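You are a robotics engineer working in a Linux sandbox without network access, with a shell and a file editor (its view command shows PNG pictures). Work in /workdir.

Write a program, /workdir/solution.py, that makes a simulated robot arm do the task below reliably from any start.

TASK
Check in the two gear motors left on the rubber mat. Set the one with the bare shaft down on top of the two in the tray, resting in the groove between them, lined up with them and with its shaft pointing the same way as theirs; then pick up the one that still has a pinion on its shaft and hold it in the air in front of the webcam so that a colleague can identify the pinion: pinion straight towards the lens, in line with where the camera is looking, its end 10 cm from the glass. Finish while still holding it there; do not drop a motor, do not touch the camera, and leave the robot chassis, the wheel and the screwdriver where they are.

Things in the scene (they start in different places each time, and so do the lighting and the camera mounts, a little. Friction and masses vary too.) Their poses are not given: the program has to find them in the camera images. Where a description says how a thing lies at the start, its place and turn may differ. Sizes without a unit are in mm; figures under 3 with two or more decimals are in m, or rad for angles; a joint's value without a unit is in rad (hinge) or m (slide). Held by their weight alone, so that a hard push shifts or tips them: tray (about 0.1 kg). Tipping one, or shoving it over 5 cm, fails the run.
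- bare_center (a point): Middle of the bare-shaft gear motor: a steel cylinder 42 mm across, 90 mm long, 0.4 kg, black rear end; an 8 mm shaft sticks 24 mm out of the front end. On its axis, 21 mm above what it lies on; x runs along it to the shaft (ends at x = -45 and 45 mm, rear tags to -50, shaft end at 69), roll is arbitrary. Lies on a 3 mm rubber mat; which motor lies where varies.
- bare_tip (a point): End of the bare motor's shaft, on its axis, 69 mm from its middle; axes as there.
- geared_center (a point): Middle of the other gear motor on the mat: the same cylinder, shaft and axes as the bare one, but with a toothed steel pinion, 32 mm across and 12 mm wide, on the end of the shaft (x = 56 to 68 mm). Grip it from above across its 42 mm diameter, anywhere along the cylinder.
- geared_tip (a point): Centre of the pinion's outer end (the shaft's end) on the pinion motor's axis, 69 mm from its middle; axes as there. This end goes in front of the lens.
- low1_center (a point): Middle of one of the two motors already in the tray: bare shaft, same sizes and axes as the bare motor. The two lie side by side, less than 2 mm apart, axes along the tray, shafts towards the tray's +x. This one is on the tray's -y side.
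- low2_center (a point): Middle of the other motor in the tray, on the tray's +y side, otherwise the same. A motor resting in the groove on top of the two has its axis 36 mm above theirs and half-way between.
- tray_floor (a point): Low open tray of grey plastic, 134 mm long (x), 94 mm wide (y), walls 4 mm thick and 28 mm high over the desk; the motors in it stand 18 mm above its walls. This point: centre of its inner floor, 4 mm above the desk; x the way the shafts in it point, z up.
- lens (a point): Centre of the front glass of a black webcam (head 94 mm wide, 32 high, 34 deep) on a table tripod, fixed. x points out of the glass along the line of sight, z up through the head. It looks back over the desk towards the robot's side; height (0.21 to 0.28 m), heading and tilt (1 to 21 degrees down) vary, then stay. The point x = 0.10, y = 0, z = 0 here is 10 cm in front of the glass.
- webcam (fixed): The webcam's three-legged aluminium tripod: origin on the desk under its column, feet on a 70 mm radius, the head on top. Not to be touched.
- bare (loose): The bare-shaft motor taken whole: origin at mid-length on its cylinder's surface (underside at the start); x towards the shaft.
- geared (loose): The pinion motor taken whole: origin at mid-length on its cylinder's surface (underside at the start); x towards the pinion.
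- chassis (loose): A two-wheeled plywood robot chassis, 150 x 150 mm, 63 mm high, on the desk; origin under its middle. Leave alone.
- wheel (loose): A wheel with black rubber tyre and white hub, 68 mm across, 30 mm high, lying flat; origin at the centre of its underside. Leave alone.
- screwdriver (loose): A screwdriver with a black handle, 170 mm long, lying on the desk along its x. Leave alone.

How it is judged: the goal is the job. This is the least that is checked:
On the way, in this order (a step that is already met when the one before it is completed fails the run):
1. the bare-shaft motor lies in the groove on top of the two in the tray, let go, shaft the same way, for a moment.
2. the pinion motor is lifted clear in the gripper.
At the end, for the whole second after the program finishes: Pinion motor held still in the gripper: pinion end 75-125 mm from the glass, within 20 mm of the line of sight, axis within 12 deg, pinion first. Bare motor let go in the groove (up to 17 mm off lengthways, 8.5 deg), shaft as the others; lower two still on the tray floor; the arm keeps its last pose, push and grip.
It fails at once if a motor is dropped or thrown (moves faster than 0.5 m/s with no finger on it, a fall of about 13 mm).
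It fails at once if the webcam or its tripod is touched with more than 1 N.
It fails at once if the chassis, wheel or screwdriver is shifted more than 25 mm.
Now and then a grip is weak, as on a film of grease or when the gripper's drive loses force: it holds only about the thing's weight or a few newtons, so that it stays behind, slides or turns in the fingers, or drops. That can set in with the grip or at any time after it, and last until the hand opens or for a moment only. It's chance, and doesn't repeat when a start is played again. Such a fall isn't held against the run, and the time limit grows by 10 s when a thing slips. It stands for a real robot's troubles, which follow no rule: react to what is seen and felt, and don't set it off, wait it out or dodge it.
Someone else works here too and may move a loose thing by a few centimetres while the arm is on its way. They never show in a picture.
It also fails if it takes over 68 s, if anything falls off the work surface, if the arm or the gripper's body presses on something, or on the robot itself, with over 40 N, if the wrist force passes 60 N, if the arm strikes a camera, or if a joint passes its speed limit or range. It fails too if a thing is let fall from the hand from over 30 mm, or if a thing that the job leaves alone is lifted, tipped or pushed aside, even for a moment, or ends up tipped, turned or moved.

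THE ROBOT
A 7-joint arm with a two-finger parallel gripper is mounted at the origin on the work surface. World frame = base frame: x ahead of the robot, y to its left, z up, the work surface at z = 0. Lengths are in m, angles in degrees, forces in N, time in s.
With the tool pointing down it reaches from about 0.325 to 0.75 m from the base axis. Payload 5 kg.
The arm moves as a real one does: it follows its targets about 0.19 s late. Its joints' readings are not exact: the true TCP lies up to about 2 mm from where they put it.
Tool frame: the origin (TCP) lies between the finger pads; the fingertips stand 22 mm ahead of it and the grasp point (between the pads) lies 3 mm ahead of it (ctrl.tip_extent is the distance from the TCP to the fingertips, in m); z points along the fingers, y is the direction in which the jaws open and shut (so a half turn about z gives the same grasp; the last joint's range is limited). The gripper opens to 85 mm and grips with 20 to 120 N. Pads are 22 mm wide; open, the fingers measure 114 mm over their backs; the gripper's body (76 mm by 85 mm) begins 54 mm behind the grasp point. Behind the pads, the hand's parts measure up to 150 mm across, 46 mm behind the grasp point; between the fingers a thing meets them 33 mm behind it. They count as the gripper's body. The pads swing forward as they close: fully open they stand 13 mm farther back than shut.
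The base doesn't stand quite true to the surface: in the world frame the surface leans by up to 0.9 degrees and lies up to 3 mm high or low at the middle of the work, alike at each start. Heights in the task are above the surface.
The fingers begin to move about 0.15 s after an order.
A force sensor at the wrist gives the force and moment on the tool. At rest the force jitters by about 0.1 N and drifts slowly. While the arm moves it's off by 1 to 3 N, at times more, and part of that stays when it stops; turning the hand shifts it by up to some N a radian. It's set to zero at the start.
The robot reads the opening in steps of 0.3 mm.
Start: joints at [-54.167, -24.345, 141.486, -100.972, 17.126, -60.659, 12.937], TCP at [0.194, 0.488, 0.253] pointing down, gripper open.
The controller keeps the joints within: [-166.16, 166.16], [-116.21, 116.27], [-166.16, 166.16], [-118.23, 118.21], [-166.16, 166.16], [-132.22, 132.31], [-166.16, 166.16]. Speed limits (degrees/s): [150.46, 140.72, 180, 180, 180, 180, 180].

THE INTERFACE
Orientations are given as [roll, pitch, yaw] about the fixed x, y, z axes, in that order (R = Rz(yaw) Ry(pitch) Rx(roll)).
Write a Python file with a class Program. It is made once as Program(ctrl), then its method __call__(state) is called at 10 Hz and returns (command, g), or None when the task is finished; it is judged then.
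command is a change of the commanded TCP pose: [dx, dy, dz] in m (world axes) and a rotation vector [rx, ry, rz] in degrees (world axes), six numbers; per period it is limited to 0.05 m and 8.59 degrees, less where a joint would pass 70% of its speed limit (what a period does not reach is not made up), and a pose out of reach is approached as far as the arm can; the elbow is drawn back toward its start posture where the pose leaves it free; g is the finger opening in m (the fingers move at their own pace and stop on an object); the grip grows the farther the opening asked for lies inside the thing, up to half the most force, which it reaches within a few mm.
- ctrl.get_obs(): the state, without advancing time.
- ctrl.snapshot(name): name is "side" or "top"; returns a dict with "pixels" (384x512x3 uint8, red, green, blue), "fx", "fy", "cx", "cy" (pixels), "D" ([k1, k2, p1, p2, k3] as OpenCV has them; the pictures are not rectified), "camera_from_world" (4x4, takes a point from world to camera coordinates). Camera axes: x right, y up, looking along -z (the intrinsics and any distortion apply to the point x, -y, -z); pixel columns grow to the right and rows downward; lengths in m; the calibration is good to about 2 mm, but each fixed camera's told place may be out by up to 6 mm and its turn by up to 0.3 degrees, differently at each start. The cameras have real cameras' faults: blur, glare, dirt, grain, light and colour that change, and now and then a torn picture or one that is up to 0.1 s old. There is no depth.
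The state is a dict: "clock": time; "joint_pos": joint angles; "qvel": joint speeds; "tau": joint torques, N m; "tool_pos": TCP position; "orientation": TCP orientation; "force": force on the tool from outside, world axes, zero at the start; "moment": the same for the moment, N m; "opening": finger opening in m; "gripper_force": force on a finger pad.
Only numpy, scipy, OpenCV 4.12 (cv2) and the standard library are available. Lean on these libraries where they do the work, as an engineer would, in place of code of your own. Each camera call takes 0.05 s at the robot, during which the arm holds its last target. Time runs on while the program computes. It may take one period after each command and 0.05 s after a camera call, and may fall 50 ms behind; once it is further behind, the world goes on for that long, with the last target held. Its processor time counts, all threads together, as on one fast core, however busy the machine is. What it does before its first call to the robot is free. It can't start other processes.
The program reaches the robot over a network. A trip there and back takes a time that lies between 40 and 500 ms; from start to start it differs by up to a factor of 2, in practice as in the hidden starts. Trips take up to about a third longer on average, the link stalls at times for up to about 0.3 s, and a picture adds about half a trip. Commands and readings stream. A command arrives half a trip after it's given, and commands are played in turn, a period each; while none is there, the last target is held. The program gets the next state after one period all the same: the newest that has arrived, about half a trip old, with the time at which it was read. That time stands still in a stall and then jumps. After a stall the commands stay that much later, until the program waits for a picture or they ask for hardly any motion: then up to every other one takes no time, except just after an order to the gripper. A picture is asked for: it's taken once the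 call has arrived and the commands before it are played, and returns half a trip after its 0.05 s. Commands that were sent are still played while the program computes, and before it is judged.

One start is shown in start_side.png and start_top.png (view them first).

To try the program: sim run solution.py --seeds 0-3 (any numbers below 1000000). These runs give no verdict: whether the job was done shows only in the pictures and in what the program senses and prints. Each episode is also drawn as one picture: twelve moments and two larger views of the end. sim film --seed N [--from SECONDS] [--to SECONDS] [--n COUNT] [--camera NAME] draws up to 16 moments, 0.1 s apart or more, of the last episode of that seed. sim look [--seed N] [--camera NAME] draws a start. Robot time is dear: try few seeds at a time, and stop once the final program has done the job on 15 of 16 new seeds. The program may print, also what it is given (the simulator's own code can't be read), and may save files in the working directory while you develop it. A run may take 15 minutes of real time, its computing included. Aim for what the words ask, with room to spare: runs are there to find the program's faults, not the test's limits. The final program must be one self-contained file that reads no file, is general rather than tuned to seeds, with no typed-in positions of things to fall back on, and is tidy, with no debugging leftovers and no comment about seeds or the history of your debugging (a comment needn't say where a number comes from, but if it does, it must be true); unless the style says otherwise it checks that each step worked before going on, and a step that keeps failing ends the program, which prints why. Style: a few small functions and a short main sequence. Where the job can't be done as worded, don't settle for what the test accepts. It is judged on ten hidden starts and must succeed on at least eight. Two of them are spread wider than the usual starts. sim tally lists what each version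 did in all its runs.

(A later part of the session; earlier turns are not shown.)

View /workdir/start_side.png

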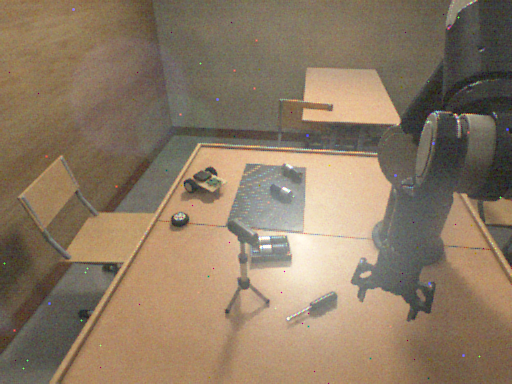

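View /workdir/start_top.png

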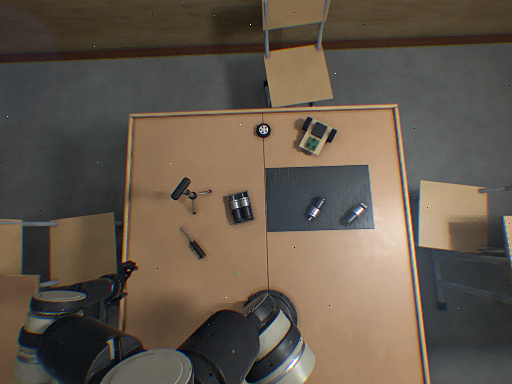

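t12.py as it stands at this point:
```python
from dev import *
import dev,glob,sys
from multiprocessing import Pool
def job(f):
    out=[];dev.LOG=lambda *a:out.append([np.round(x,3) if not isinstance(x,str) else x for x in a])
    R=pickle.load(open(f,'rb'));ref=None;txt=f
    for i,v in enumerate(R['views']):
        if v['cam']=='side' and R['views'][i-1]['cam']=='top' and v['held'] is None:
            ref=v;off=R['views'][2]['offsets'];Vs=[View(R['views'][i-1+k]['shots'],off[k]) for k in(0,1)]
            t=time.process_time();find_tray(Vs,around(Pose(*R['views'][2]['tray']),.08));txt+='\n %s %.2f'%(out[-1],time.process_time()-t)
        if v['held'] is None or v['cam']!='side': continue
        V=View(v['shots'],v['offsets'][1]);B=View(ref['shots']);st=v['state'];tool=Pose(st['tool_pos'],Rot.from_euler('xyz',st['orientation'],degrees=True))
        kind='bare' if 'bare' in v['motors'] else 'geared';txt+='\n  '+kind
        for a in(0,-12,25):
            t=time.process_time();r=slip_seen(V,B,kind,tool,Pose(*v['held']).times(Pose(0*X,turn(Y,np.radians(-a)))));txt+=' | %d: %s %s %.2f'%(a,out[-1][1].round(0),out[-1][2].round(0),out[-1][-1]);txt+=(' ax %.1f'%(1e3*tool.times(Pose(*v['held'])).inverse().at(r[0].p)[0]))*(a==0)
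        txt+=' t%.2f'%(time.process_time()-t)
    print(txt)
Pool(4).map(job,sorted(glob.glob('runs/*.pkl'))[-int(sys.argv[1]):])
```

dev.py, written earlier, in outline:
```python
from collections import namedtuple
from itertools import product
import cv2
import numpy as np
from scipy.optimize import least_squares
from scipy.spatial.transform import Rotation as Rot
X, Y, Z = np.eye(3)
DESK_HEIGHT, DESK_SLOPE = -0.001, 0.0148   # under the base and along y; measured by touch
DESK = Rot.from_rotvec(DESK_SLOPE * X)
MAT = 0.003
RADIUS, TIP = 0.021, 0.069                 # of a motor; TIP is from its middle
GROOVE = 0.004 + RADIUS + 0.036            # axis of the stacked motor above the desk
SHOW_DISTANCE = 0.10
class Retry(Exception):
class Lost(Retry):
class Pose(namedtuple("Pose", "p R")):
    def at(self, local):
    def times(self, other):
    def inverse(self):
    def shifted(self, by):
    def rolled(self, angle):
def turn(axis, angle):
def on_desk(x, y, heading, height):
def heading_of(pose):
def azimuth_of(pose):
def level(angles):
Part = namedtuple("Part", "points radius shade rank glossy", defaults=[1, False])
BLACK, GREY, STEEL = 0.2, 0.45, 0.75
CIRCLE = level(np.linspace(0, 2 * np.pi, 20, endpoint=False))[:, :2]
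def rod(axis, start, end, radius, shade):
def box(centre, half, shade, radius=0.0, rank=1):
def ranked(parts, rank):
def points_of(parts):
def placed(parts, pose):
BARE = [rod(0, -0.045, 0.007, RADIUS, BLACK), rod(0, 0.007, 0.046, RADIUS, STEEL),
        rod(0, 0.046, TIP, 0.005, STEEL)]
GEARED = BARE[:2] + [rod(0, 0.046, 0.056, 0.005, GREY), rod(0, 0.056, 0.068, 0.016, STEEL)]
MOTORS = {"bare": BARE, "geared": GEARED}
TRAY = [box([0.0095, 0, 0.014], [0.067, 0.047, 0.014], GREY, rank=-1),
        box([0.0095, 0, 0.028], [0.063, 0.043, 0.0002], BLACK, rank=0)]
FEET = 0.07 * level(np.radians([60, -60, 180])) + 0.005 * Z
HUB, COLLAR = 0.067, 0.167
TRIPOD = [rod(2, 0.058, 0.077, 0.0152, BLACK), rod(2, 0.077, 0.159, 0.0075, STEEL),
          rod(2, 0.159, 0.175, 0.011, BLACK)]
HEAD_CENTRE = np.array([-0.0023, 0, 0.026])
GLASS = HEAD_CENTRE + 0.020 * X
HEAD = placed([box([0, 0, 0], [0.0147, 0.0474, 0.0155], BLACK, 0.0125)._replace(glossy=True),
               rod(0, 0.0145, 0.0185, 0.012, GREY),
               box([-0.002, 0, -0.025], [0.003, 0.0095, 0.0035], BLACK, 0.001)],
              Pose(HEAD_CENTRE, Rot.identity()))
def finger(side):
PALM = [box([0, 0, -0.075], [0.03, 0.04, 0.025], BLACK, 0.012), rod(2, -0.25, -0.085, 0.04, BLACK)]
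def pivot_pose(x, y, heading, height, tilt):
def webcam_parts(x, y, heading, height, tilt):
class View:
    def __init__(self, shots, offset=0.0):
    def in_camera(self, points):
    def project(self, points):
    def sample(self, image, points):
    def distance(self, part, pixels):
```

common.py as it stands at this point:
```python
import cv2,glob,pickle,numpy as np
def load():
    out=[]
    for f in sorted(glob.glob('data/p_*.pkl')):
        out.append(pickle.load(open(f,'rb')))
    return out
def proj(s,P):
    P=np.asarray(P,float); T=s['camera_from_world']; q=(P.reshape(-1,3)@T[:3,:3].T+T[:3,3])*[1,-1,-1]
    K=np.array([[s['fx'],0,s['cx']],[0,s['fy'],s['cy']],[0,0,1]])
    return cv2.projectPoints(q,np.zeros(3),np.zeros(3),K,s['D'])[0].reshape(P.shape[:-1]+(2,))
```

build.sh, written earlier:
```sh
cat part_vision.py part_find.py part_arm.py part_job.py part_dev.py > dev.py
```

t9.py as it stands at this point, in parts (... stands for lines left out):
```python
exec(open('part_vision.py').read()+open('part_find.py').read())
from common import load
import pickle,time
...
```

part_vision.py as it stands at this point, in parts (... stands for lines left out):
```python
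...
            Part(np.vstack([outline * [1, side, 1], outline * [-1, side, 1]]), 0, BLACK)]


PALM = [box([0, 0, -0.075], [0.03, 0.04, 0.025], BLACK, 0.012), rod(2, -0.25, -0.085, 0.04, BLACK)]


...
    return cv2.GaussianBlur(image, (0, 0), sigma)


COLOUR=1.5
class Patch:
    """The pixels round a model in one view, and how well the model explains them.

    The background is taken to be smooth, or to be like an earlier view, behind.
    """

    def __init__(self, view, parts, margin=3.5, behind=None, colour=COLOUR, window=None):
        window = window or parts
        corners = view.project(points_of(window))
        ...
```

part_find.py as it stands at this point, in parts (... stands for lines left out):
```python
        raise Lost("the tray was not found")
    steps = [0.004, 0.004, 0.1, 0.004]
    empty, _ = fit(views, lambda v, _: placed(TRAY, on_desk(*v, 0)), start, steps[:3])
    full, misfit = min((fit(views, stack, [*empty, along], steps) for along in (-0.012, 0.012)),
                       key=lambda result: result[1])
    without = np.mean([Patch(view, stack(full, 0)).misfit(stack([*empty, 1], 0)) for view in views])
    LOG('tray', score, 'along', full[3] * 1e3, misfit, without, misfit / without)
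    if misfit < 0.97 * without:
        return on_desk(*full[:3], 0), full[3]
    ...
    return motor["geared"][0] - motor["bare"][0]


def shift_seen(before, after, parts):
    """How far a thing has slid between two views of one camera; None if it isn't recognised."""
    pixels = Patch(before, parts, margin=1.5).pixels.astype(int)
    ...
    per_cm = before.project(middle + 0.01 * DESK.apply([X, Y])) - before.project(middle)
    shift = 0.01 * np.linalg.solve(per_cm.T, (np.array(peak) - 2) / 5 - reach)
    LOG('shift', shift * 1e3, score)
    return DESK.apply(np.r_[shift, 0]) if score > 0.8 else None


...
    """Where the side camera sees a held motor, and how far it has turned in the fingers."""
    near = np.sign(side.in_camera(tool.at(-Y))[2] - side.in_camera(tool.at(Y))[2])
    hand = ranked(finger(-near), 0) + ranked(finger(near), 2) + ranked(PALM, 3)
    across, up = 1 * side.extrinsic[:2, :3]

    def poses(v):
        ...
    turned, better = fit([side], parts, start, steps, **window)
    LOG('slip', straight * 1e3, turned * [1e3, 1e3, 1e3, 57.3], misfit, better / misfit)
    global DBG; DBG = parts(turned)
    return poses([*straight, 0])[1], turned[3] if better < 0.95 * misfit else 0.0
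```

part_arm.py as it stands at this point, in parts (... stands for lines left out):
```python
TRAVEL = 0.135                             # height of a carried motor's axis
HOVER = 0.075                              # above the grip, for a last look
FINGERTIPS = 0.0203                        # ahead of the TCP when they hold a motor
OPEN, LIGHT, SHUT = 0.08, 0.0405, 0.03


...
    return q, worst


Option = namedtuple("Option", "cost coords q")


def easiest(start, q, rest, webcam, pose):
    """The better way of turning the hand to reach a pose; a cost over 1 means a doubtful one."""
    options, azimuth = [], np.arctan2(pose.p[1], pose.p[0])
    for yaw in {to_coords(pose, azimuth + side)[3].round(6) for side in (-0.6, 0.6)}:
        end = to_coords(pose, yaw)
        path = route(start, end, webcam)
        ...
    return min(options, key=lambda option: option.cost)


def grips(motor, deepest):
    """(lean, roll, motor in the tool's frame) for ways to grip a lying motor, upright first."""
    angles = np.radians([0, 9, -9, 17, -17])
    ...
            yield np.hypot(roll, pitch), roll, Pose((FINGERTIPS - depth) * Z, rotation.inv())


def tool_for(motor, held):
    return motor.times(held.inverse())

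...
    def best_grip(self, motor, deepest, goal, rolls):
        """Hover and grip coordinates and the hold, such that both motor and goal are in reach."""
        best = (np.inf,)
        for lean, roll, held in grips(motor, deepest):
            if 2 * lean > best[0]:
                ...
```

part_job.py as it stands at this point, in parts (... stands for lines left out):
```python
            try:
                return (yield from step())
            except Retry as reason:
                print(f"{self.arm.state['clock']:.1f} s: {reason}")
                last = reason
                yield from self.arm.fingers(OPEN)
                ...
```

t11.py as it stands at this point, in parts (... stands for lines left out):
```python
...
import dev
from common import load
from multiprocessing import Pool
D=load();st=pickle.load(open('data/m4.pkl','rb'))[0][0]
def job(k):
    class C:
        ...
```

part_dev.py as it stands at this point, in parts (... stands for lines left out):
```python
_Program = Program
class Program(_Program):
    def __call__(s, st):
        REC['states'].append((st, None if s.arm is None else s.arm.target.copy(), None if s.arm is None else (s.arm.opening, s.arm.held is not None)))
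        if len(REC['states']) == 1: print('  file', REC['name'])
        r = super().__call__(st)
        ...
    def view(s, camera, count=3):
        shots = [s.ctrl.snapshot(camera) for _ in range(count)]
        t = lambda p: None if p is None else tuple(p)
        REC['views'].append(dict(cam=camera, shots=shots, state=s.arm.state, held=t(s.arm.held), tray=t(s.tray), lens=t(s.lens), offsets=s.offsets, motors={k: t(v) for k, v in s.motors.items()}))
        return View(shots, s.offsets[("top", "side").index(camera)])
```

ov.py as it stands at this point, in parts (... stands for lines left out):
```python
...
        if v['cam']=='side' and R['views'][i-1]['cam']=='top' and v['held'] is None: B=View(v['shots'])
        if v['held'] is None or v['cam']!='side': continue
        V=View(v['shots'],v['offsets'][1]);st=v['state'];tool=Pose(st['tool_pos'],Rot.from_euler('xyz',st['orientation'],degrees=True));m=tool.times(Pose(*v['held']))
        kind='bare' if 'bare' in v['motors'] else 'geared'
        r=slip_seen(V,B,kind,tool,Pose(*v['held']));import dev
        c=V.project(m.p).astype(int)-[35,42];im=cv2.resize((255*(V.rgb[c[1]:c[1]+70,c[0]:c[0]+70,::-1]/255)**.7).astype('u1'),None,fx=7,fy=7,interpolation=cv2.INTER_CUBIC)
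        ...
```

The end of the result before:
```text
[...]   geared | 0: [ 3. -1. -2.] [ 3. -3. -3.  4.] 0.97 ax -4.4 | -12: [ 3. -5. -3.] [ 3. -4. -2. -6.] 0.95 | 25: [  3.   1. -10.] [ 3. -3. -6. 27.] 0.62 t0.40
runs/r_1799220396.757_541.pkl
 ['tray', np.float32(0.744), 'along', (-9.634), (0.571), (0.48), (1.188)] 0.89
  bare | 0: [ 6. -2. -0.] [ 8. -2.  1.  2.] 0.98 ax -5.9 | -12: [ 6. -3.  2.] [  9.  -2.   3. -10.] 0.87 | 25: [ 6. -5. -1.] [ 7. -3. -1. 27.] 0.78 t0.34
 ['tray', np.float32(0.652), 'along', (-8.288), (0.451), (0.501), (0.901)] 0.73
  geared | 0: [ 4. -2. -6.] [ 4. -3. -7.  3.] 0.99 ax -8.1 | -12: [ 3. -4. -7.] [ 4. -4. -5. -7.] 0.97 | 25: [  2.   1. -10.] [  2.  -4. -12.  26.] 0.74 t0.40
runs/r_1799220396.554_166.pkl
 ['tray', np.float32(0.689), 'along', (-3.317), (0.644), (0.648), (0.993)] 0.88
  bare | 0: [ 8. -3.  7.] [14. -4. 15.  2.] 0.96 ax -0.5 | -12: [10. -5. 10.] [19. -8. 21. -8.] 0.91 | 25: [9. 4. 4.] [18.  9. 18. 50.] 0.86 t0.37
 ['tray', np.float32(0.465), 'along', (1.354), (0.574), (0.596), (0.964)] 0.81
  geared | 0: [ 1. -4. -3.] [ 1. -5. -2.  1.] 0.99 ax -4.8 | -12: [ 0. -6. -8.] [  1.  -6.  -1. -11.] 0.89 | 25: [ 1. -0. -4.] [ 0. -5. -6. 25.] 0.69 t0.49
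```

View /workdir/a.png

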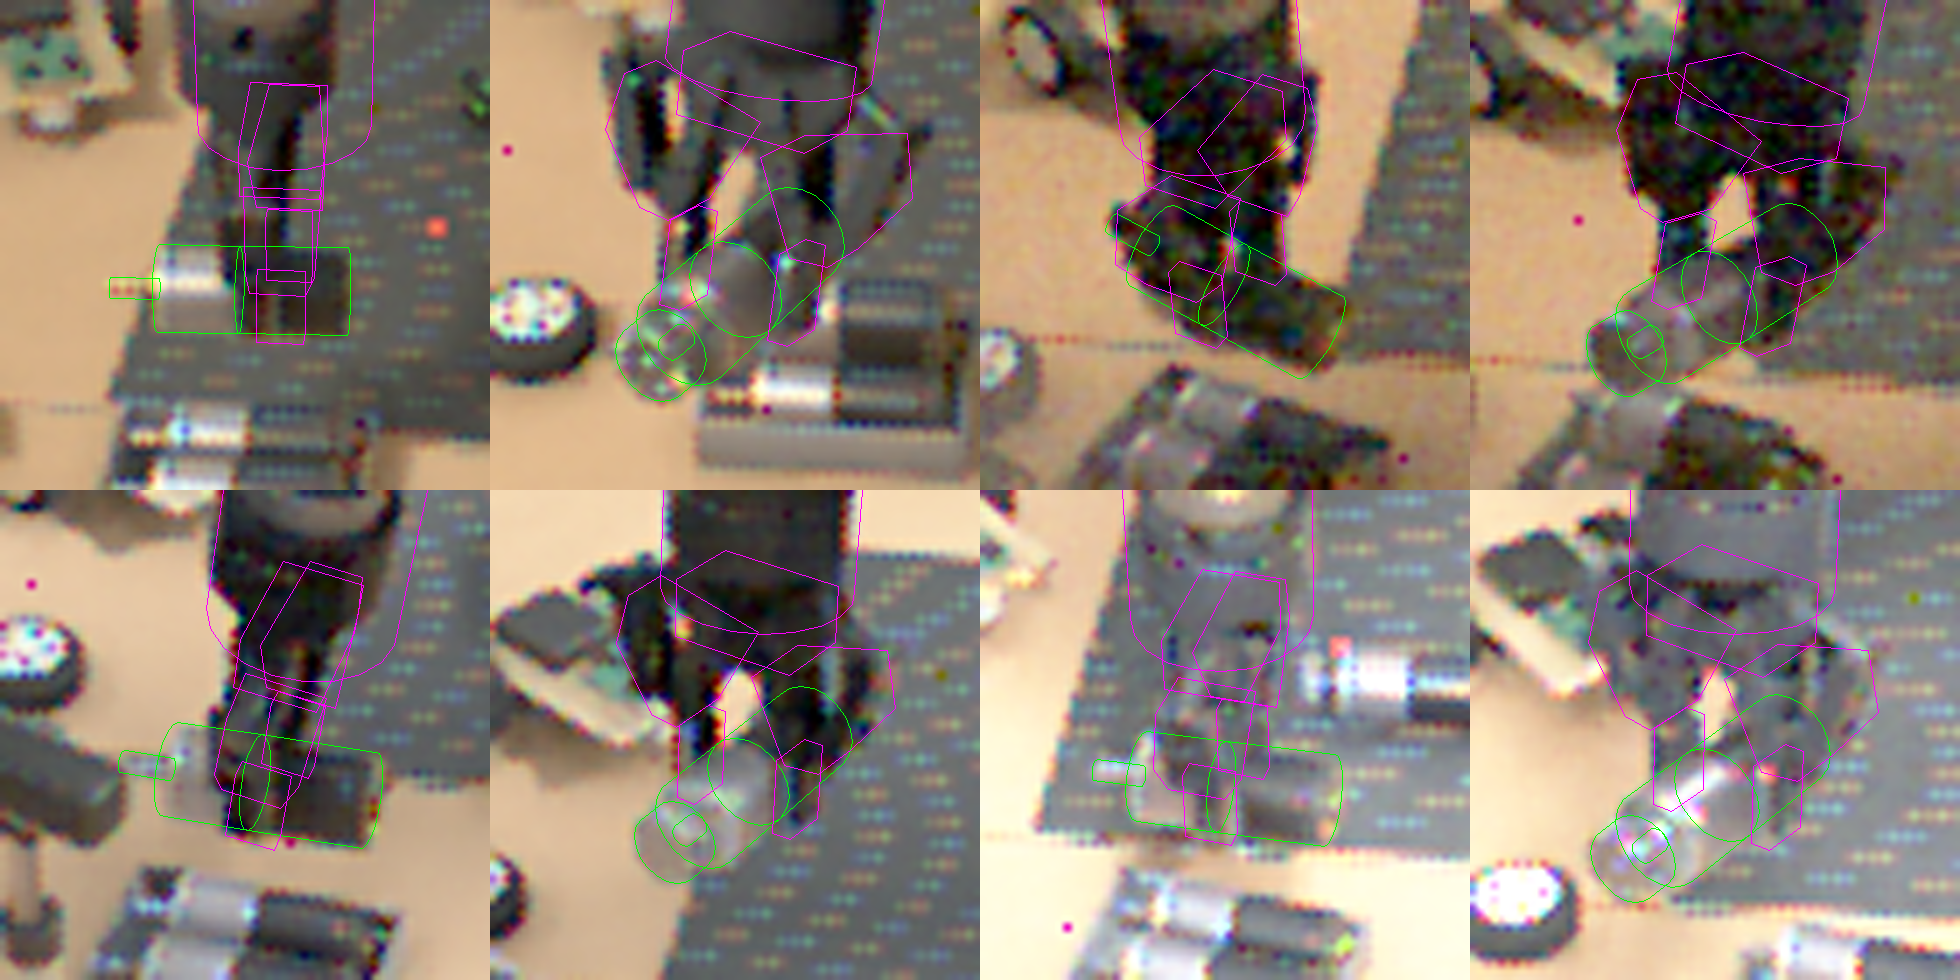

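```bash
cd /workdir; python3 - <<'E'
s=open('part_vision.py').read()
s=s.replace("[0.03, 0.04, 0.025], BLACK, 0.012), rod(2, -0.25, -0.085, 0.04, BLACK)","[0.02, 0.04, 0.025], BLACK, 0.008), rod(2, -0.25, -0.1, 0.038, BLACK)")
s=s.replace("COLOUR=1.5\n","").replace("colour=COLOUR","colour=1.5")
open('part_vision.py','w').write(s)
s=open('part_find.py').read()
s=s.replace("""    full, misfit = min((""","""    full, _ = min((""").replace("along in (-0.012, 0.012)),\n                       key","along in (-0.012, 0.012)),\n                  key")
s=s.replace("""    without = np.mean([Patch(view, stack(full, 0)).misfit(stack([*empty, 1], 0)) for view in views])
""","""    patches = [Patch(view, stack(full, 0), window=stack(full, 0)[len(TRAY):]) for view in views]
    misfit, without = (sum(patch.misfit(stack(v, 0)) for patch in patches) for v in (full, [*empty, 1]))
""").replace("across, up = 1 * side","across, down = side").replace("v[1] * up","v[1] * down")
s=s.replace("better < 0.95 * misfit","better < 0.97 * misfit")
open('part_find.py','w').write(s)

s=open('part_arm.py').read()
s=s.replace("OPEN, LIGHT, SHUT = 0.08, 0.0405, 0.03","WIDE, NARROW, LIGHT, FIRM = 0.08, 0.066, 0.041, 0.03    # finger openings")
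s=s.replace("options, azimuth = [], np.arctan2(pose.p[1], pose.p[0])","options = []").replace("to_coords(pose, azimuth + side)","to_coords(pose, azimuth_of(pose) + side)")
s=s[:s.index("def tool_for")]+'''def crowding(tool, opening, obstacles):
    """How deep any of some points lies in the hand, with a margin round it."""
    x, y, z = tool.inverse().at(obstacles).T
    boxes = (0.014, opening / 2 + 0.017, 0.02), (0.02, opening / 2 + 0.033, -0.03), (0.055, 0.055, -0.06)
    return max(np.min([dx - abs(x), dy - abs(y), dz - z], axis=0).max() + 0.01 for dx, dy, dz in boxes).clip(0)


def outline(parts):
    """Points spread over the parts."""
    return np.vstack([np.linspace(part.points, part.points[::-1], 7).reshape(-1, 3) for part in parts]
                     + [np.linspace(*np.split(part.points, 2), 7).reshape(-1, 3) for part in parts])


def tool_for(motor, held):
    return motor.times(held.inverse())


# ---------------------------------------------------------------- moving the arm

Grip = namedtuple("Grip", "hover down held opening")


class Arm:
    """Moves are generators that yield one (command, opening) a period."""

    def __init__(self, state):
        self.state = state
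        self.rest = self.joints()
        self.target = to_coords(self.tool(), azimuth_of(self.tool()))
        self.opening = WIDE
        self.grip = None                   # while a motor is held
        self.firm = False                  # while it should be held with full force
        self.head = np.array([9 * X])      # points of the webcam's head, once it is found

    def joints(self):
        return np.radians(self.state["joint_pos"])

    def tool(self):
        return Pose(self.state["tool_pos"], Rot.from_euler("xyz", self.state["orientation"], degrees=True))

    def route(self, start, end, speed=SPEED):
        return route(start, end, self.head.mean(0), speed)

    def step(self, coords):
        old, new = to_pose(self.target), to_pose(coords)
        self.target = np.array(coords)
        yield np.r_[new.p - old.p, (new.R * old.R.inv()).as_rotvec(degrees=True)], self.opening
        if self.grip and self.state["opening"] < 2 * RADIUS - 0.006:
            near = np.linalg.norm(self.tool().p - to_pose(self.grip.down).p) < 0.05
            self.grip, self.firm = None, False
            raise (Retry if near else Lost)("the motor slipped out of the fingers")
        if self.firm and self.state["gripper_force"] < 35:
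            self.firm = False
            raise Retry("the grip is weak")

    def wait(self, seconds):
        for _ in range(round(seconds / PERIOD)):
            yield from self.step(self.target)

    def move(self, end, speed=SPEED, settle=True, force=20):
        for _ in range(3):
            for coords in self.route(self.target, end, speed):
                yield from self.step(coords)
                if np.linalg.norm(self.state["force"]) > force:
                    yield from self.step(to_coords(self.tool().shifted(0.005 * Z), self.target[3]))
                    raise Lost("the hand ran into something")
            if not settle or (yield from self.arrive()):
                return
        raise Retry("the arm could not reach its goal")

    def arrive(self):
        """Wait for the arm to catch up; if it comes to rest elsewhere, start again from there."""
        goal, began = to_pose(self.target), self.state["clock"]
        while True:
            yield from self.wait(PERIOD)
            tool, waited = self.tool(), self.state["clock"] - began
            miss = max(np.linalg.norm(tool.p - goal.p), 0.15 * (tool.R * goal.R.inv()).magnitude())
            if miss < 0.002:
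                return True
            if waited > 2 or (waited > (0.8 if miss > 0.005 else 1.4) and abs(self.state["qvel"]).max() < 8):
                LOG('resync', (tool.p - goal.p) * 1e3, self.state['joint_pos'])
                self.target = to_coords(tool, self.target[3])
                return False

    def move_near(self, pose, speed):
        """Move to a pose without a large turn of the hand."""
        yield from self.move(to_coords(pose, self.target[3]), speed)

    def rise(self):
        if self.target[2] < TRAVEL:
            yield from self.move(np.r_[self.target[:2], TRAVEL + 0.01, self.target[3:]], 0.25, False, 40)

    def stand_aside(self, azimuth):
        """Clear the top camera's view of what lies at an azimuth, or to the right of it."""
        yield from self.rise()
        azimuth += np.radians(48)
        yaw = azimuth + np.clip(self.target[3] - self.target[1], -1.5, 1.5)
        yield from self.move(np.array([0.52, azimuth, 0.25, yaw, 0, 0]), settle=False)
        yield from self.wait(0.3)

    def fingers(self, opening):
        """Open or shut, and wait until the fingers stand still."""
        self.opening, began, readings = opening, self.state["clock"], {}
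        while self.state["clock"] - began < 2:
            yield from self.wait(PERIOD)
            readings[self.state["clock"]] = self.state["opening"]
            if self.state["clock"] - began > 0.6 and np.ptp(list(readings.values())[-3:]) < 0.001:
                return

    def take(self, grip):
        """Squeezing drives the pads forward, so tighten only as the motor leaves the ground."""
        yield from self.move(grip.down, 0.15)
        yield from self.fingers(LIGHT)
        if abs(self.state["opening"] - 2 * RADIUS) > 0.004:
            raise Lost("the fingers did not close on the motor")
        self.grip = grip
        yield from self.step(self.target + [0, 0, 0.003, 0, 0, 0])
        yield from self.wait(PERIOD)
        yield from self.fingers(FIRM)
        self.firm = True
        yield from self.wait(PERIOD)
        yield from self.rise()

    def loosen(self):
        """In a light grip the motor gives way in the fingers, which limits any contact force."""
        self.opening, self.firm = LIGHT, False

    def release(self, opening):
        self.grip, self.firm = None, False
        yield from self.fingers(opening)

    def put_back(self):
        """Lay a badly held motor down where it was taken."""
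        grip = self.grip
        if abs(self.target[:2] - grip.down[:2]).max() > 0.005:
            yield from self.rise()
            yield from self.move(grip.hover, settle=False)
        if self.target[2] > grip.down[2] + 0.035:
            yield from self.move(grip.down + [0, 0, 0.03, 0, 0, 0], 0.15, settle=False)
        self.loosen()
        yield from self.move(grip.down + [0, 0, 0.001, 0, 0, 0], 0.04, force=45)
        yield from self.release(grip.opening)

    def lower_until_touch(self, most):
        """Creep down, never asking for much more than the arm has done, until the motor rests."""
        self.loosen()
        yield from self.wait(0.3)
        hanging, floor = self.state["force"][2], self.target[2] - most
        sag = self.target[2] - self.state["tool_pos"][2]
        while self.state["force"][2] - hanging < 5:
            if self.target[2] < floor:
                raise Lost("the motor found nothing to rest on")
            z = max(self.target[2] - 0.0006, self.state["tool_pos"][2] + sag - 0.002)
            yield from self.step(np.r_[self.target[:2], z, self.target[3:]])
        yield from self.step(np.r_[self.target[:2], self.state["tool_pos"][2] + sag, self.target[3:]])

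    def easiest(self, start, q, pose):
        """(cost, coordinates, joints) for the better way of turning the hand to a pose."""
        options = []
        for yaw in {to_coords(pose, azimuth_of(pose) + side)[3].round(6) for side in (-0.6, 0.6)}:
            end = to_coords(pose, yaw)
            path = self.route(start, end)
            q_end, miss = rehearse(q, self.rest, path)
            options.append((0.002 * len(path) + miss / 0.004, end, q_end))
        return min(options, key=lambda option: option[0])

    def best_carry(self, held, goal, rolls, start=None):
        """(cost, coordinates, roll) to bring a held motor to a goal, rolled about its own axis."""
        best = (np.inf,)
        for roll in np.radians(rolls):
            if abs(roll) > best[0] - 0.1:
                break
            tool = tool_for(goal.rolled(roll), held)
            cost, coords, _ = self.easiest(*(start or (self.target, self.joints())), tool)
            cost += abs(roll) + crowding(tool, NARROW + 0.03, self.head) / 0.02
            if cost < best[0]:
                best = cost, coords, roll
        return best

    def best_grip(self, motor, deepest, obstacles, goal, rolls):
        """The most upright grip that is clear of obstacles and has motor and goal in reach."""
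        best = (np.inf, None)
        for lean, roll, held in grips(motor, deepest):
            if 2 * lean > best[0] - 0.1:
                break
            tool = tool_for(motor.rolled(roll), held)
            cost, hover, q = self.easiest(self.target, self.joints(), tool.shifted(HOVER * Z))
            down = to_coords(tool, hover[3])
            q, miss = rehearse(q, self.rest, self.route(hover, down))
            opening = NARROW if crowding(tool, WIDE, obstacles) > 0 else WIDE
            cost += 2 * lean + miss / 0.002 + crowding(tool, opening, obstacles) / 0.015
            if cost < best[0]:
                cost += self.best_carry(held, goal, rolls, (down, q))[0]
            if cost < best[0]:
                best = cost, Grip(hover, down, held, opening)
        LOG('grip cost', best[0], np.degrees(best[1].down[[1, 3, 4, 5]]), best[1].opening)
        return best[1]
'''
a=s.index('Option = namedtuple');b=s.index('def grips(')
s=s[:a]+s[b:]
s=s.replace("def grips(motor, deepest)","def grips(deepest)").replace("grips(motor, deepest)","grips(deepest)")
open('part_arm.py','w').write(s)
E
cat > part_job.py <<'E'


# ---------------------------------------------------------------- the job

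STACK_ROLLS, SHOW_ROLLS = (0, 8, -8), (0, 12, -12, 24, -24)    # degrees
TRIES = 6


class Program:
    def __init__(self, ctrl):
        self.ctrl, self.arm, self.steps = ctrl, None, self.run()
        self.offsets = np.zeros((2, 3))    # corrections to the top and side cameras
        self.first_top = self.side = None  # the side view is from when things were last found
        self.lens = self.tray = None
        self.motors = {}                   # where they lie, by kind
        self.stacked = self.lost = False

    def __call__(self, state):
        self.arm = self.arm or Arm(state)
        self.arm.state = state
        return next(self.steps, None)

    def run(self):
        for _ in range(TRIES):
            try:
                if not self.motors:
                    self.survey()
                yield from self.recover()
                if not self.stacked:
                    yield from self.stack()
                yield from self.show()
                print("Done: the bare motor is stacked and the pinion is held before the lens.")
                return
            except Retry as reason:
                self.lost |= isinstance(reason, Lost)
                print(f"{self.arm.state['clock']:.1f} s: {reason}")
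        print(f"Stopped: the job went wrong {TRIES} times, for the reasons above.")

    def view(self, camera):
        shots = [self.ctrl.snapshot(camera) for _ in range(3)]
        return View(shots, self.offsets[("top", "side").index(camera)])

    def survey(self):
        """Find everything while the arm is still out of the way."""
        self.offsets = np.zeros((2, 3))
        top, side = views = self.view("top"), self.view("side")
        self.lens, self.offsets = find_webcam(views)
        top.offset, side.offset = self.offsets
        self.arm.head = outline(placed(HEAD[:1], self.lens.times(Pose(-GLASS, Rot.identity()))))
        self.first_top, self.side = views
        self.tray, _ = find_tray(views, DESK_AREA)
        self.locate_motors(top, ["bare", "geared"], anywhere=False)

    def locate_motors(self, top, kinds, anywhere):
        """Look on the mat and, if a motor may have fallen, for something new on the desk."""
        def free(pose):
            return np.linalg.norm(pose.p - self.tray.p) > 0.06 and 0.37 < np.hypot(*pose.p[:2]) < 0.78

        def new(pose):
            shift = shift_seen(top, self.first_top, placed(BARE, pose))
            return (free(pose) and azimuth_of(pose) < self.arm.target[1] - 0.4
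                    and (shift is None or np.linalg.norm(shift) > 0.06))

        found = find_motors(top, True, free)
        if anywhere and sum(likeness(motor) > 0.7 for motor in found) < len(kinds):
            found += [motor for motor in find_motors(top, False, new)
                      if all(np.linalg.norm(motor["bare"][1].p - m["bare"][1].p) > 0.04 for m in found)]
        found = sorted(sorted(found, key=likeness)[-len(kinds):], key=pinion_evidence)
        if len(found) < len(kinds) or pinion_evidence(found[-1]) < -0.02:
            raise Lost("a motor was not found")
        self.motors.update({kind: motor[kind][1] for kind, motor in zip(kinds, found)})
        self.lost = False

    def look_again(self):
        """Stand aside, see whether the bare motor is stacked well, and find the loose motors."""
        yield from self.arm.stand_aside(max(azimuth_of(self.tray), min(self.arm.target[1], 0.5)))
        top, self.side = views = self.view("top"), self.view("side")
        self.tray, along = find_tray(views, around(self.tray, 0.07))
        self.locate_motors(top, ["bare", "geared"] if along is None else ["geared"], anywhere=True)
        self.stacked = along is not None and abs(along) < 0.012
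        if along is not None:
            self.motors["bare"] = self.groove().shifted(along * self.tray.R.apply(X))

    def recover(self):
        """Get ready for another try: an empty hand, and things known to be where they are."""
        if self.arm.grip:
            yield from self.arm.put_back()
        elif self.arm.opening < NARROW:
            yield from self.arm.release(WIDE)
        if self.lost:
            yield from self.look_again()

    def groove(self):
        return self.tray.times(Pose(GROOVE * Z, Rot.identity()))

    def obstacles(self, kind):
        other = placed(GEARED, self.motors["geared" if kind == "bare" else "bare"])
        tray = placed(TRAY, self.tray) if np.linalg.norm(self.motors[kind].p - self.groove().p) > 0.04 else []
        return np.vstack([outline(other + tray), self.arm.head])

    def pick(self, kind, deepest, goal, rolls):
        """Hover over a motor, see whether someone has moved it, and lift it."""
        arm, motor = self.arm, self.motors[kind]
        grip = arm.best_grip(motor, deepest, self.obstacles(kind), goal, rolls)
        arm.opening = grip.opening
        if np.linalg.norm(arm.tool().p[:2] - motor.p[:2]) > 0.05 or abs(arm.target[3] - grip.hover[3]) > 0.2:
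            yield from arm.rise()
        yield from arm.move(grip.hover)
        shift = shift_seen(self.side, self.view("side"), placed(BARE, motor))
        if shift is None:
            raise Lost(f"the {kind} motor is not where it was")
        if np.linalg.norm(shift) > 0.005:
            grip = arm.best_grip(motor.shifted(shift), deepest, self.obstacles(kind), goal, rolls)
            arm.opening = grip.opening
            yield from arm.move(grip.hover)
        yield from arm.take(grip)

    def check_hold(self, kind, side, most_turn):
        """How far the held motor lies ahead of where it should, and how far it has turned."""
        expected = self.arm.tool().times(self.arm.grip.held)
        seen, turned = slip_seen(side, self.side, kind, self.arm.tool(), self.arm.grip.held)
        ahead = expected.inverse().at(seen.p)[0]
        LOG('ahead', ahead * 1e3)
        if abs(turned) > most_turn or abs(ahead) > 0.025:
            raise Retry(f"the {kind} motor has slid or turned in the fingers")
        return ahead, turned

    def stack(self):
        """Set the bare motor down in the groove and check that it lies there."""
        arm, above = self.arm, self.groove().shifted((TRAVEL - GROOVE) * Z)
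        yield from self.pick("bare", 0.009, above, STACK_ROLLS)
        _, coords, roll = arm.best_carry(arm.grip.held, above, STACK_ROLLS)
        yield from arm.move(coords)
        side = self.view("side")
        shift = shift_seen(self.side, side, placed(TRAY, self.tray), least=0.6)
        if shift is None:
            raise Lost("the tray is not where it was")
        ahead, turned = self.check_hold("bare", side, np.radians(22))
        goal = self.groove().shifted(shift * (np.linalg.norm(shift) > 0.005) - ahead * self.tray.R.apply(X))
        gap = 0.012 + 0.05 * abs(np.sin(turned))
        yield from arm.move_near(tool_for(goal.rolled(roll).shifted(gap * Z), arm.grip.held), 0.12)
        yield from arm.lower_until_touch(gap + 0.007)
        LOG('touch', (arm.tool().times(arm.grip.held).p - goal.p) * 1e3)
        self.lost = True
        yield from arm.release(NARROW)
        yield from self.look_again()
        if not self.stacked:
            raise Retry("the bare motor does not lie well in the groove")

    def show(self):
        """Hold the pinion motor on the webcam's line of sight, pinion first."""
        arm, goal = self.arm, self.lens.times(Pose((SHOW_DISTANCE + TIP) * X, turn(Z, np.pi)))
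        standoff = goal.shifted(0.03 * level(heading_of(self.lens)) + 0.01 * Z)
        yield from self.pick("geared", 0.014, standoff, SHOW_ROLLS)
        _, coords, roll = arm.best_carry(arm.grip.held, standoff, SHOW_ROLLS)
        yield from arm.move(coords, settle=False)
        yield from arm.move_near(tool_for(goal.rolled(roll), arm.grip.held), 0.1)
        ahead, _ = self.check_hold("geared", self.view("side"), np.radians(9))
        if abs(ahead) > 0.005:
            goal = goal.shifted(-ahead * goal.R.apply(X))
            yield from arm.move_near(tool_for(goal.rolled(roll), arm.grip.held), 0.05)
        yield from arm.wait(0.3)
E
sed -i 's/def shift_seen(before, after, parts):/def shift_seen(before, after, parts, least=0.8):/; s/if score > 0.8 else None/if score > least else None/' part_find.py
sed -i 's/s.arm.held is not None/s.arm.grip is not None/; s/held=t(s.arm.held)/held=t(s.arm.grip.held if s.arm.grip else None), kind="geared" if s.stacked else "bare"/' part_dev.py
sed -i "s/kind='bare' if 'bare' in v\['motors'\] else 'geared'/kind=v.get('kind') or ('bare' if 'bare' in v['motors'] else 'geared')/" t12.py ov.py
sh build.sh; export OMP_NUM_THREADS=1 OPENBLAS_NUM_THREADS=1; python3 t12.py 4 | sed 's/np.float64//g'
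cat > t11.py <<'E'
from dev import *
import dev
from common import load
from multiprocessing import Pool
D=load();st=pickle.load(open('data/m4.pkl','rb'))[0][0]
def job(k):
    class C:
        def snapshot(s,n): s.i+=1; return D[k][n][s.i%3]
    out=[]
    dev.LOG=lambda *a:out.extend(np.round(x,2) for x in (a[-1:] if a[0] in('tray','cand') else a[1:2]+a[-1:]))
    c=C();c.i=0;P=dev._Program(c);P.arm=Arm(st);t=time.process_time();P.survey();t1=time.process_time()-t
    P.arm.best_grip(P.motors['bare'],.009,P.obstacles('bare'),P.groove().shifted(.07*Z),STACK_ROLLS);t2=time.process_time()-t;P.motors['bare']=P.groove()
    goal=P.lens.times(Pose((SHOW_DISTANCE+TIP)*X,turn(Z,np.pi)));P.arm.best_grip(P.motors['geared'],.014,P.obstacles('geared'),goal,SHOW_ROLLS)
    print(k,*out,np.r_[t1,t2-t1,time.process_time()-t-t2])
Pool(4).map(job,range(len(D)))
E
python3 t11.py | sort -n
```

```text
runs/r_1799220396.574_98.pkl
 ['tray', np.float32(0.785), 'along', (-14.073), (1.544), (1.304), (1.184)] 0.67
  bare | 0: [-0. -1. -7.] [  0.  -4.  -3. -13.] 0.93 ax -6.2 | -12: [-0.  1. -4.] [  0.  -3.  -2. -25.] 0.80 | 25: [ 0. -4. -0.] [ 0. -4. -1. 10.] 0.95 t0.21
 ['tray', np.float32(0.63), 'along', (-11.538), (1.207), (1.313), (0.92)] 0.62
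  geared | 0: [ 3. -1. -2.] [ 3. -3. -3.  4.] 0.97 ax -4.4 | -12: [ 3. -5. -3.] [ 3. -4. -2. -6.] 0.95 | 25: [  3.   0. -10.] [ 3. -3. -6. 27.] 0.62 t0.26
runs/r_1799220396.554_166.pkl
 ['tray', np.float32(0.689), 'along', (-3.317), (1.468), (1.472), (0.997)] 0.72
  bare | 0: [ 4. -4.  3.] [ 4. -6.  1.  2.] 1.00 ax -1.7 | -12: [ 4. -6.  2.] [  4.  -6.   2. -10.] 0.97 | 25: [ 5.  0. -3.] [  4.  -9. -10.  22.] 0.88 t0.26
 ['tray', np.float32(0.465), 'along', (1.354), (1.251), (1.334), (0.938)] 0.54
  geared | 0: [ 1. -4. -3.] [ 1. -5. -3.  1.] 0.99 ax -4.8 | -12: [ 0. -6. -8.] [  1.  -6.  -2. -11.] 0.89 | 25: [ 1. -0. -5.] [ 0. -5. -6. 25.] 0.69 t0.30
runs/r_1799220396.757_541.pkl
 ['tray', np.float32(0.744), 'along', (-9.634), (1.311), (0.989), (1.325)] 0.71
  bare | 0: [ 6. -2. -1.] [ 7. -2. -1.  2.] 0.98 ax -5.8 | -12: [ 6. -3.  1.] [  7.  -2.   1. -10.] 0.84 | 25: [ 6. -4. -0.] [ 6. -3. -2. 27.] 0.69 t0.25
 ['tray', np.float32(0.652), 'along', (-8.288), (0.95), (1.125), (0.844)] 0.61
  geared | 0: [ 3. -2. -6.] [ 4. -3. -7.  3.] 0.99 ax -8.1 | -12: [ 3. -4. -7.] [ 4. -4. -5. -7.] 0.96 | 25: [  2.   1. -10.] [  2.  -4. -12.  26.] 0.73 t0.28
runs/r_1799220396.946_15.pkl
 ['tray', np.float32(0.74), 'along', (-10.007), (1.554), (1.234), (1.26)] 1.05
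  bare | 0: [-1. -1. -3.] [-0. -2. -3.  3.] 0.99 ax -2.0 | -12: [ 0. -1. -1.] [-1. -2. -3. -8.] 0.98 | 25: [-2. -1.  4.] [ 0. -2. -1. 29.] 0.97 t0.25
 ['tray', np.float32(0.55), 'along', (-4.148), (1.316), (1.384), (0.95)] 0.66
  geared | 0: [ 1. -2.  1.] [ 1. -3.  1.  2.] 1.00 ax -0.3 | -12: [ 0. -6. -2.] [ 1. -4.  1. -8.] 0.95 | 25: [ 2.  2. -7.] [ 1. -2. -2. 26.] 0.74 t0.28
0 1.45 [0.83 0.84] [0.84 0.81] [0.72 0.65] 0.16 0.08 0.59 0.08 [2.27 0.03 0.28]
1 1.17 [0.82 0.86] [0.9  0.85] [0.69 0.65] 0.2 0.08 0.14 0.08 [2.2  0.03 0.02]
2 1.29 [0.75 0.83] [0.87 0.81] [0.7  0.67] 0.27 0.08 0.17 0.08 [2.56 0.02 0.02]
3 1.18 [0.81 0.86] [0.8  0.75] [0.64 0.58] 0.17 0.08 0.49 0.08 [2.38 0.03 0.09]
4 1.0 [0.82 0.84] [0.78 0.74] [0.74 0.7 ] 0.15 0.08 0.48 0.08 [2.32 0.05 0.11]
5 1.26 [0.8  0.84] [0.86 0.82] [0.65 0.61] 0.19 0.08 0.16 0.08 [2.89 0.05 0.11]
6 1.33 [0.82 0.87] [0.82 0.79] [0.64 0.59] 0.6 0.08 0.19 0.08 [2.3  0.2  0.02]
7 1.32 [0.72 0.79] [0.86 0.78] [0.71 0.65] 0.24 0.08 0.49 0.08 [2.17 0.03 0.14]
8 1.22 [0.84 0.79] [0.7  0.74] 0.2 0.08 0.79 0.08 [2.86 0.05 0.64]
9 1.34 [0.79 0.83] [0.83 0.8 ] [0.67 0.6 ] 0.92 0.08 0.14 0.08 [2.47 0.47 0.02]
10 1.15 [0.85 0.81] [0.73 0.79] [0.73 0.65] 0.3 0.08 0.58 0.08 [2.54 0.06 0.31]
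11 1.16 [0.83 0.86] [0.83 0.78] [0.7  0.62] 0.16 0.07 0.15 0.08 [2.76 0.04 0.03]
12 1.1 [0.74 0.83] [0.75 0.74] [0.68 0.63] 0.17 0.08 0.15 0.08 [2.66 0.07 0.04]
13 1.3 [0.77 0.85] [0.86 0.81] [0.76 0.66] 0.23 0.08 0.48 0.08 [2.37 0.03 0.09]
14 1.14 [0.8  0.84] [0.79 0.74] [0.69 0.65] 0.15 0.08 0.83 0.08 [2.62 0.03 0.61]
15 1.02 [0.68 0.73] [0.79 0.72] [0.65 0.57] 0.17 0.08 0.51 0.08 [4.9  0.05 0.12]
16 1.15 [0.75 0.8 ] [0.75 0.72] 0.59 0.08 0.21 0.08 [2.15 0.2  0.04]
17 1.18 [0.81 0.86] [0.83 0.78] [0.66 0.61] 0.15 0.08 0.74 0.08 [2.14 0.02 0.43]
18 1.02 [0.78 0.83] [0.81 0.79] [0.62 0.58] 0.51 0.08 0.48 0.08 [2.62 0.11 0.24]
19 1.04 [0.79 0.76] [0.69 0.72] [0.67 0.62] 0.15 0.08 0.5 0.08 [2.48 0.03 0.11]
20 1.03 [0.8  0.85] [0.77 0.75] [0.7  0.66] 0.15 0.08 0.17 0.08 [2.15 0.03 0.02]
21 1.04 [0.88 0.84] [0.75 0.79] [0.65 0.57] 0.14 0.08 0.64 0.08 [2.42 0.04 0.16]
22 1.09 [0.75 0.82] [0.82 0.77] [0.6  0.55] 0.63 0.08 0.16 0.08 [2.61 0.28 0.02]
23 1.14 [0.78 0.87] [0.83 0.79] [0.67 0.64] 0.16 0.08 0.13 0.08 [2.3  0.02 0.02]
24 1.27 [0.76 0.8 ] [0.77 0.73] [0.61 0.58] 0.89 0.08 0.13 0.08 [2.26 0.58 0.03]
25 1.29 [0.81 0.86] [0.82 0.78] [0.72 0.67] 0.14 0.08 0.16 0.08 [2.19 0.03 0.02]
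26 1.21 [0.73 0.8 ] [0.77 0.73] [0.7  0.65] 0.41 0.08 0.24 0.08 [2.28 0.03 0.04]
27 1.35 [0.78 0.87] [0.85 0.81] [0.65 0.57] 0.44 0.08 0.15 0.08 [2.13 0.09 0.02]
28 0.99 [0.69 0.75] [0.74 0.74] [0.65 0.59] 0.15 0.08 0.49 0.08 [2.12 0.03 0.26]
29 1.12 [0.73 0.81] [0.71 0.68] [0.58 0.56] 0.17 0.08 0.15 0.08 [2.07 0.03 0.02]
30 1.34 [0.77 0.83] [0.79 0.75] [0.62 0.57] 0.18 0.08 0.33 0.08 [2.24 0.03 0.02]
31 1.21 [0.81 0.87] [0.87 0.84] [0.66 0.62] 0.15 0.08 0.6 0.08 [2.15 0.03 0.17]
32 1.31 [0.8  0.84] [0.8  0.77] [0.75 0.71] 0.29 0.07 0.17 0.08 [2.41 0.03 0.02]
```

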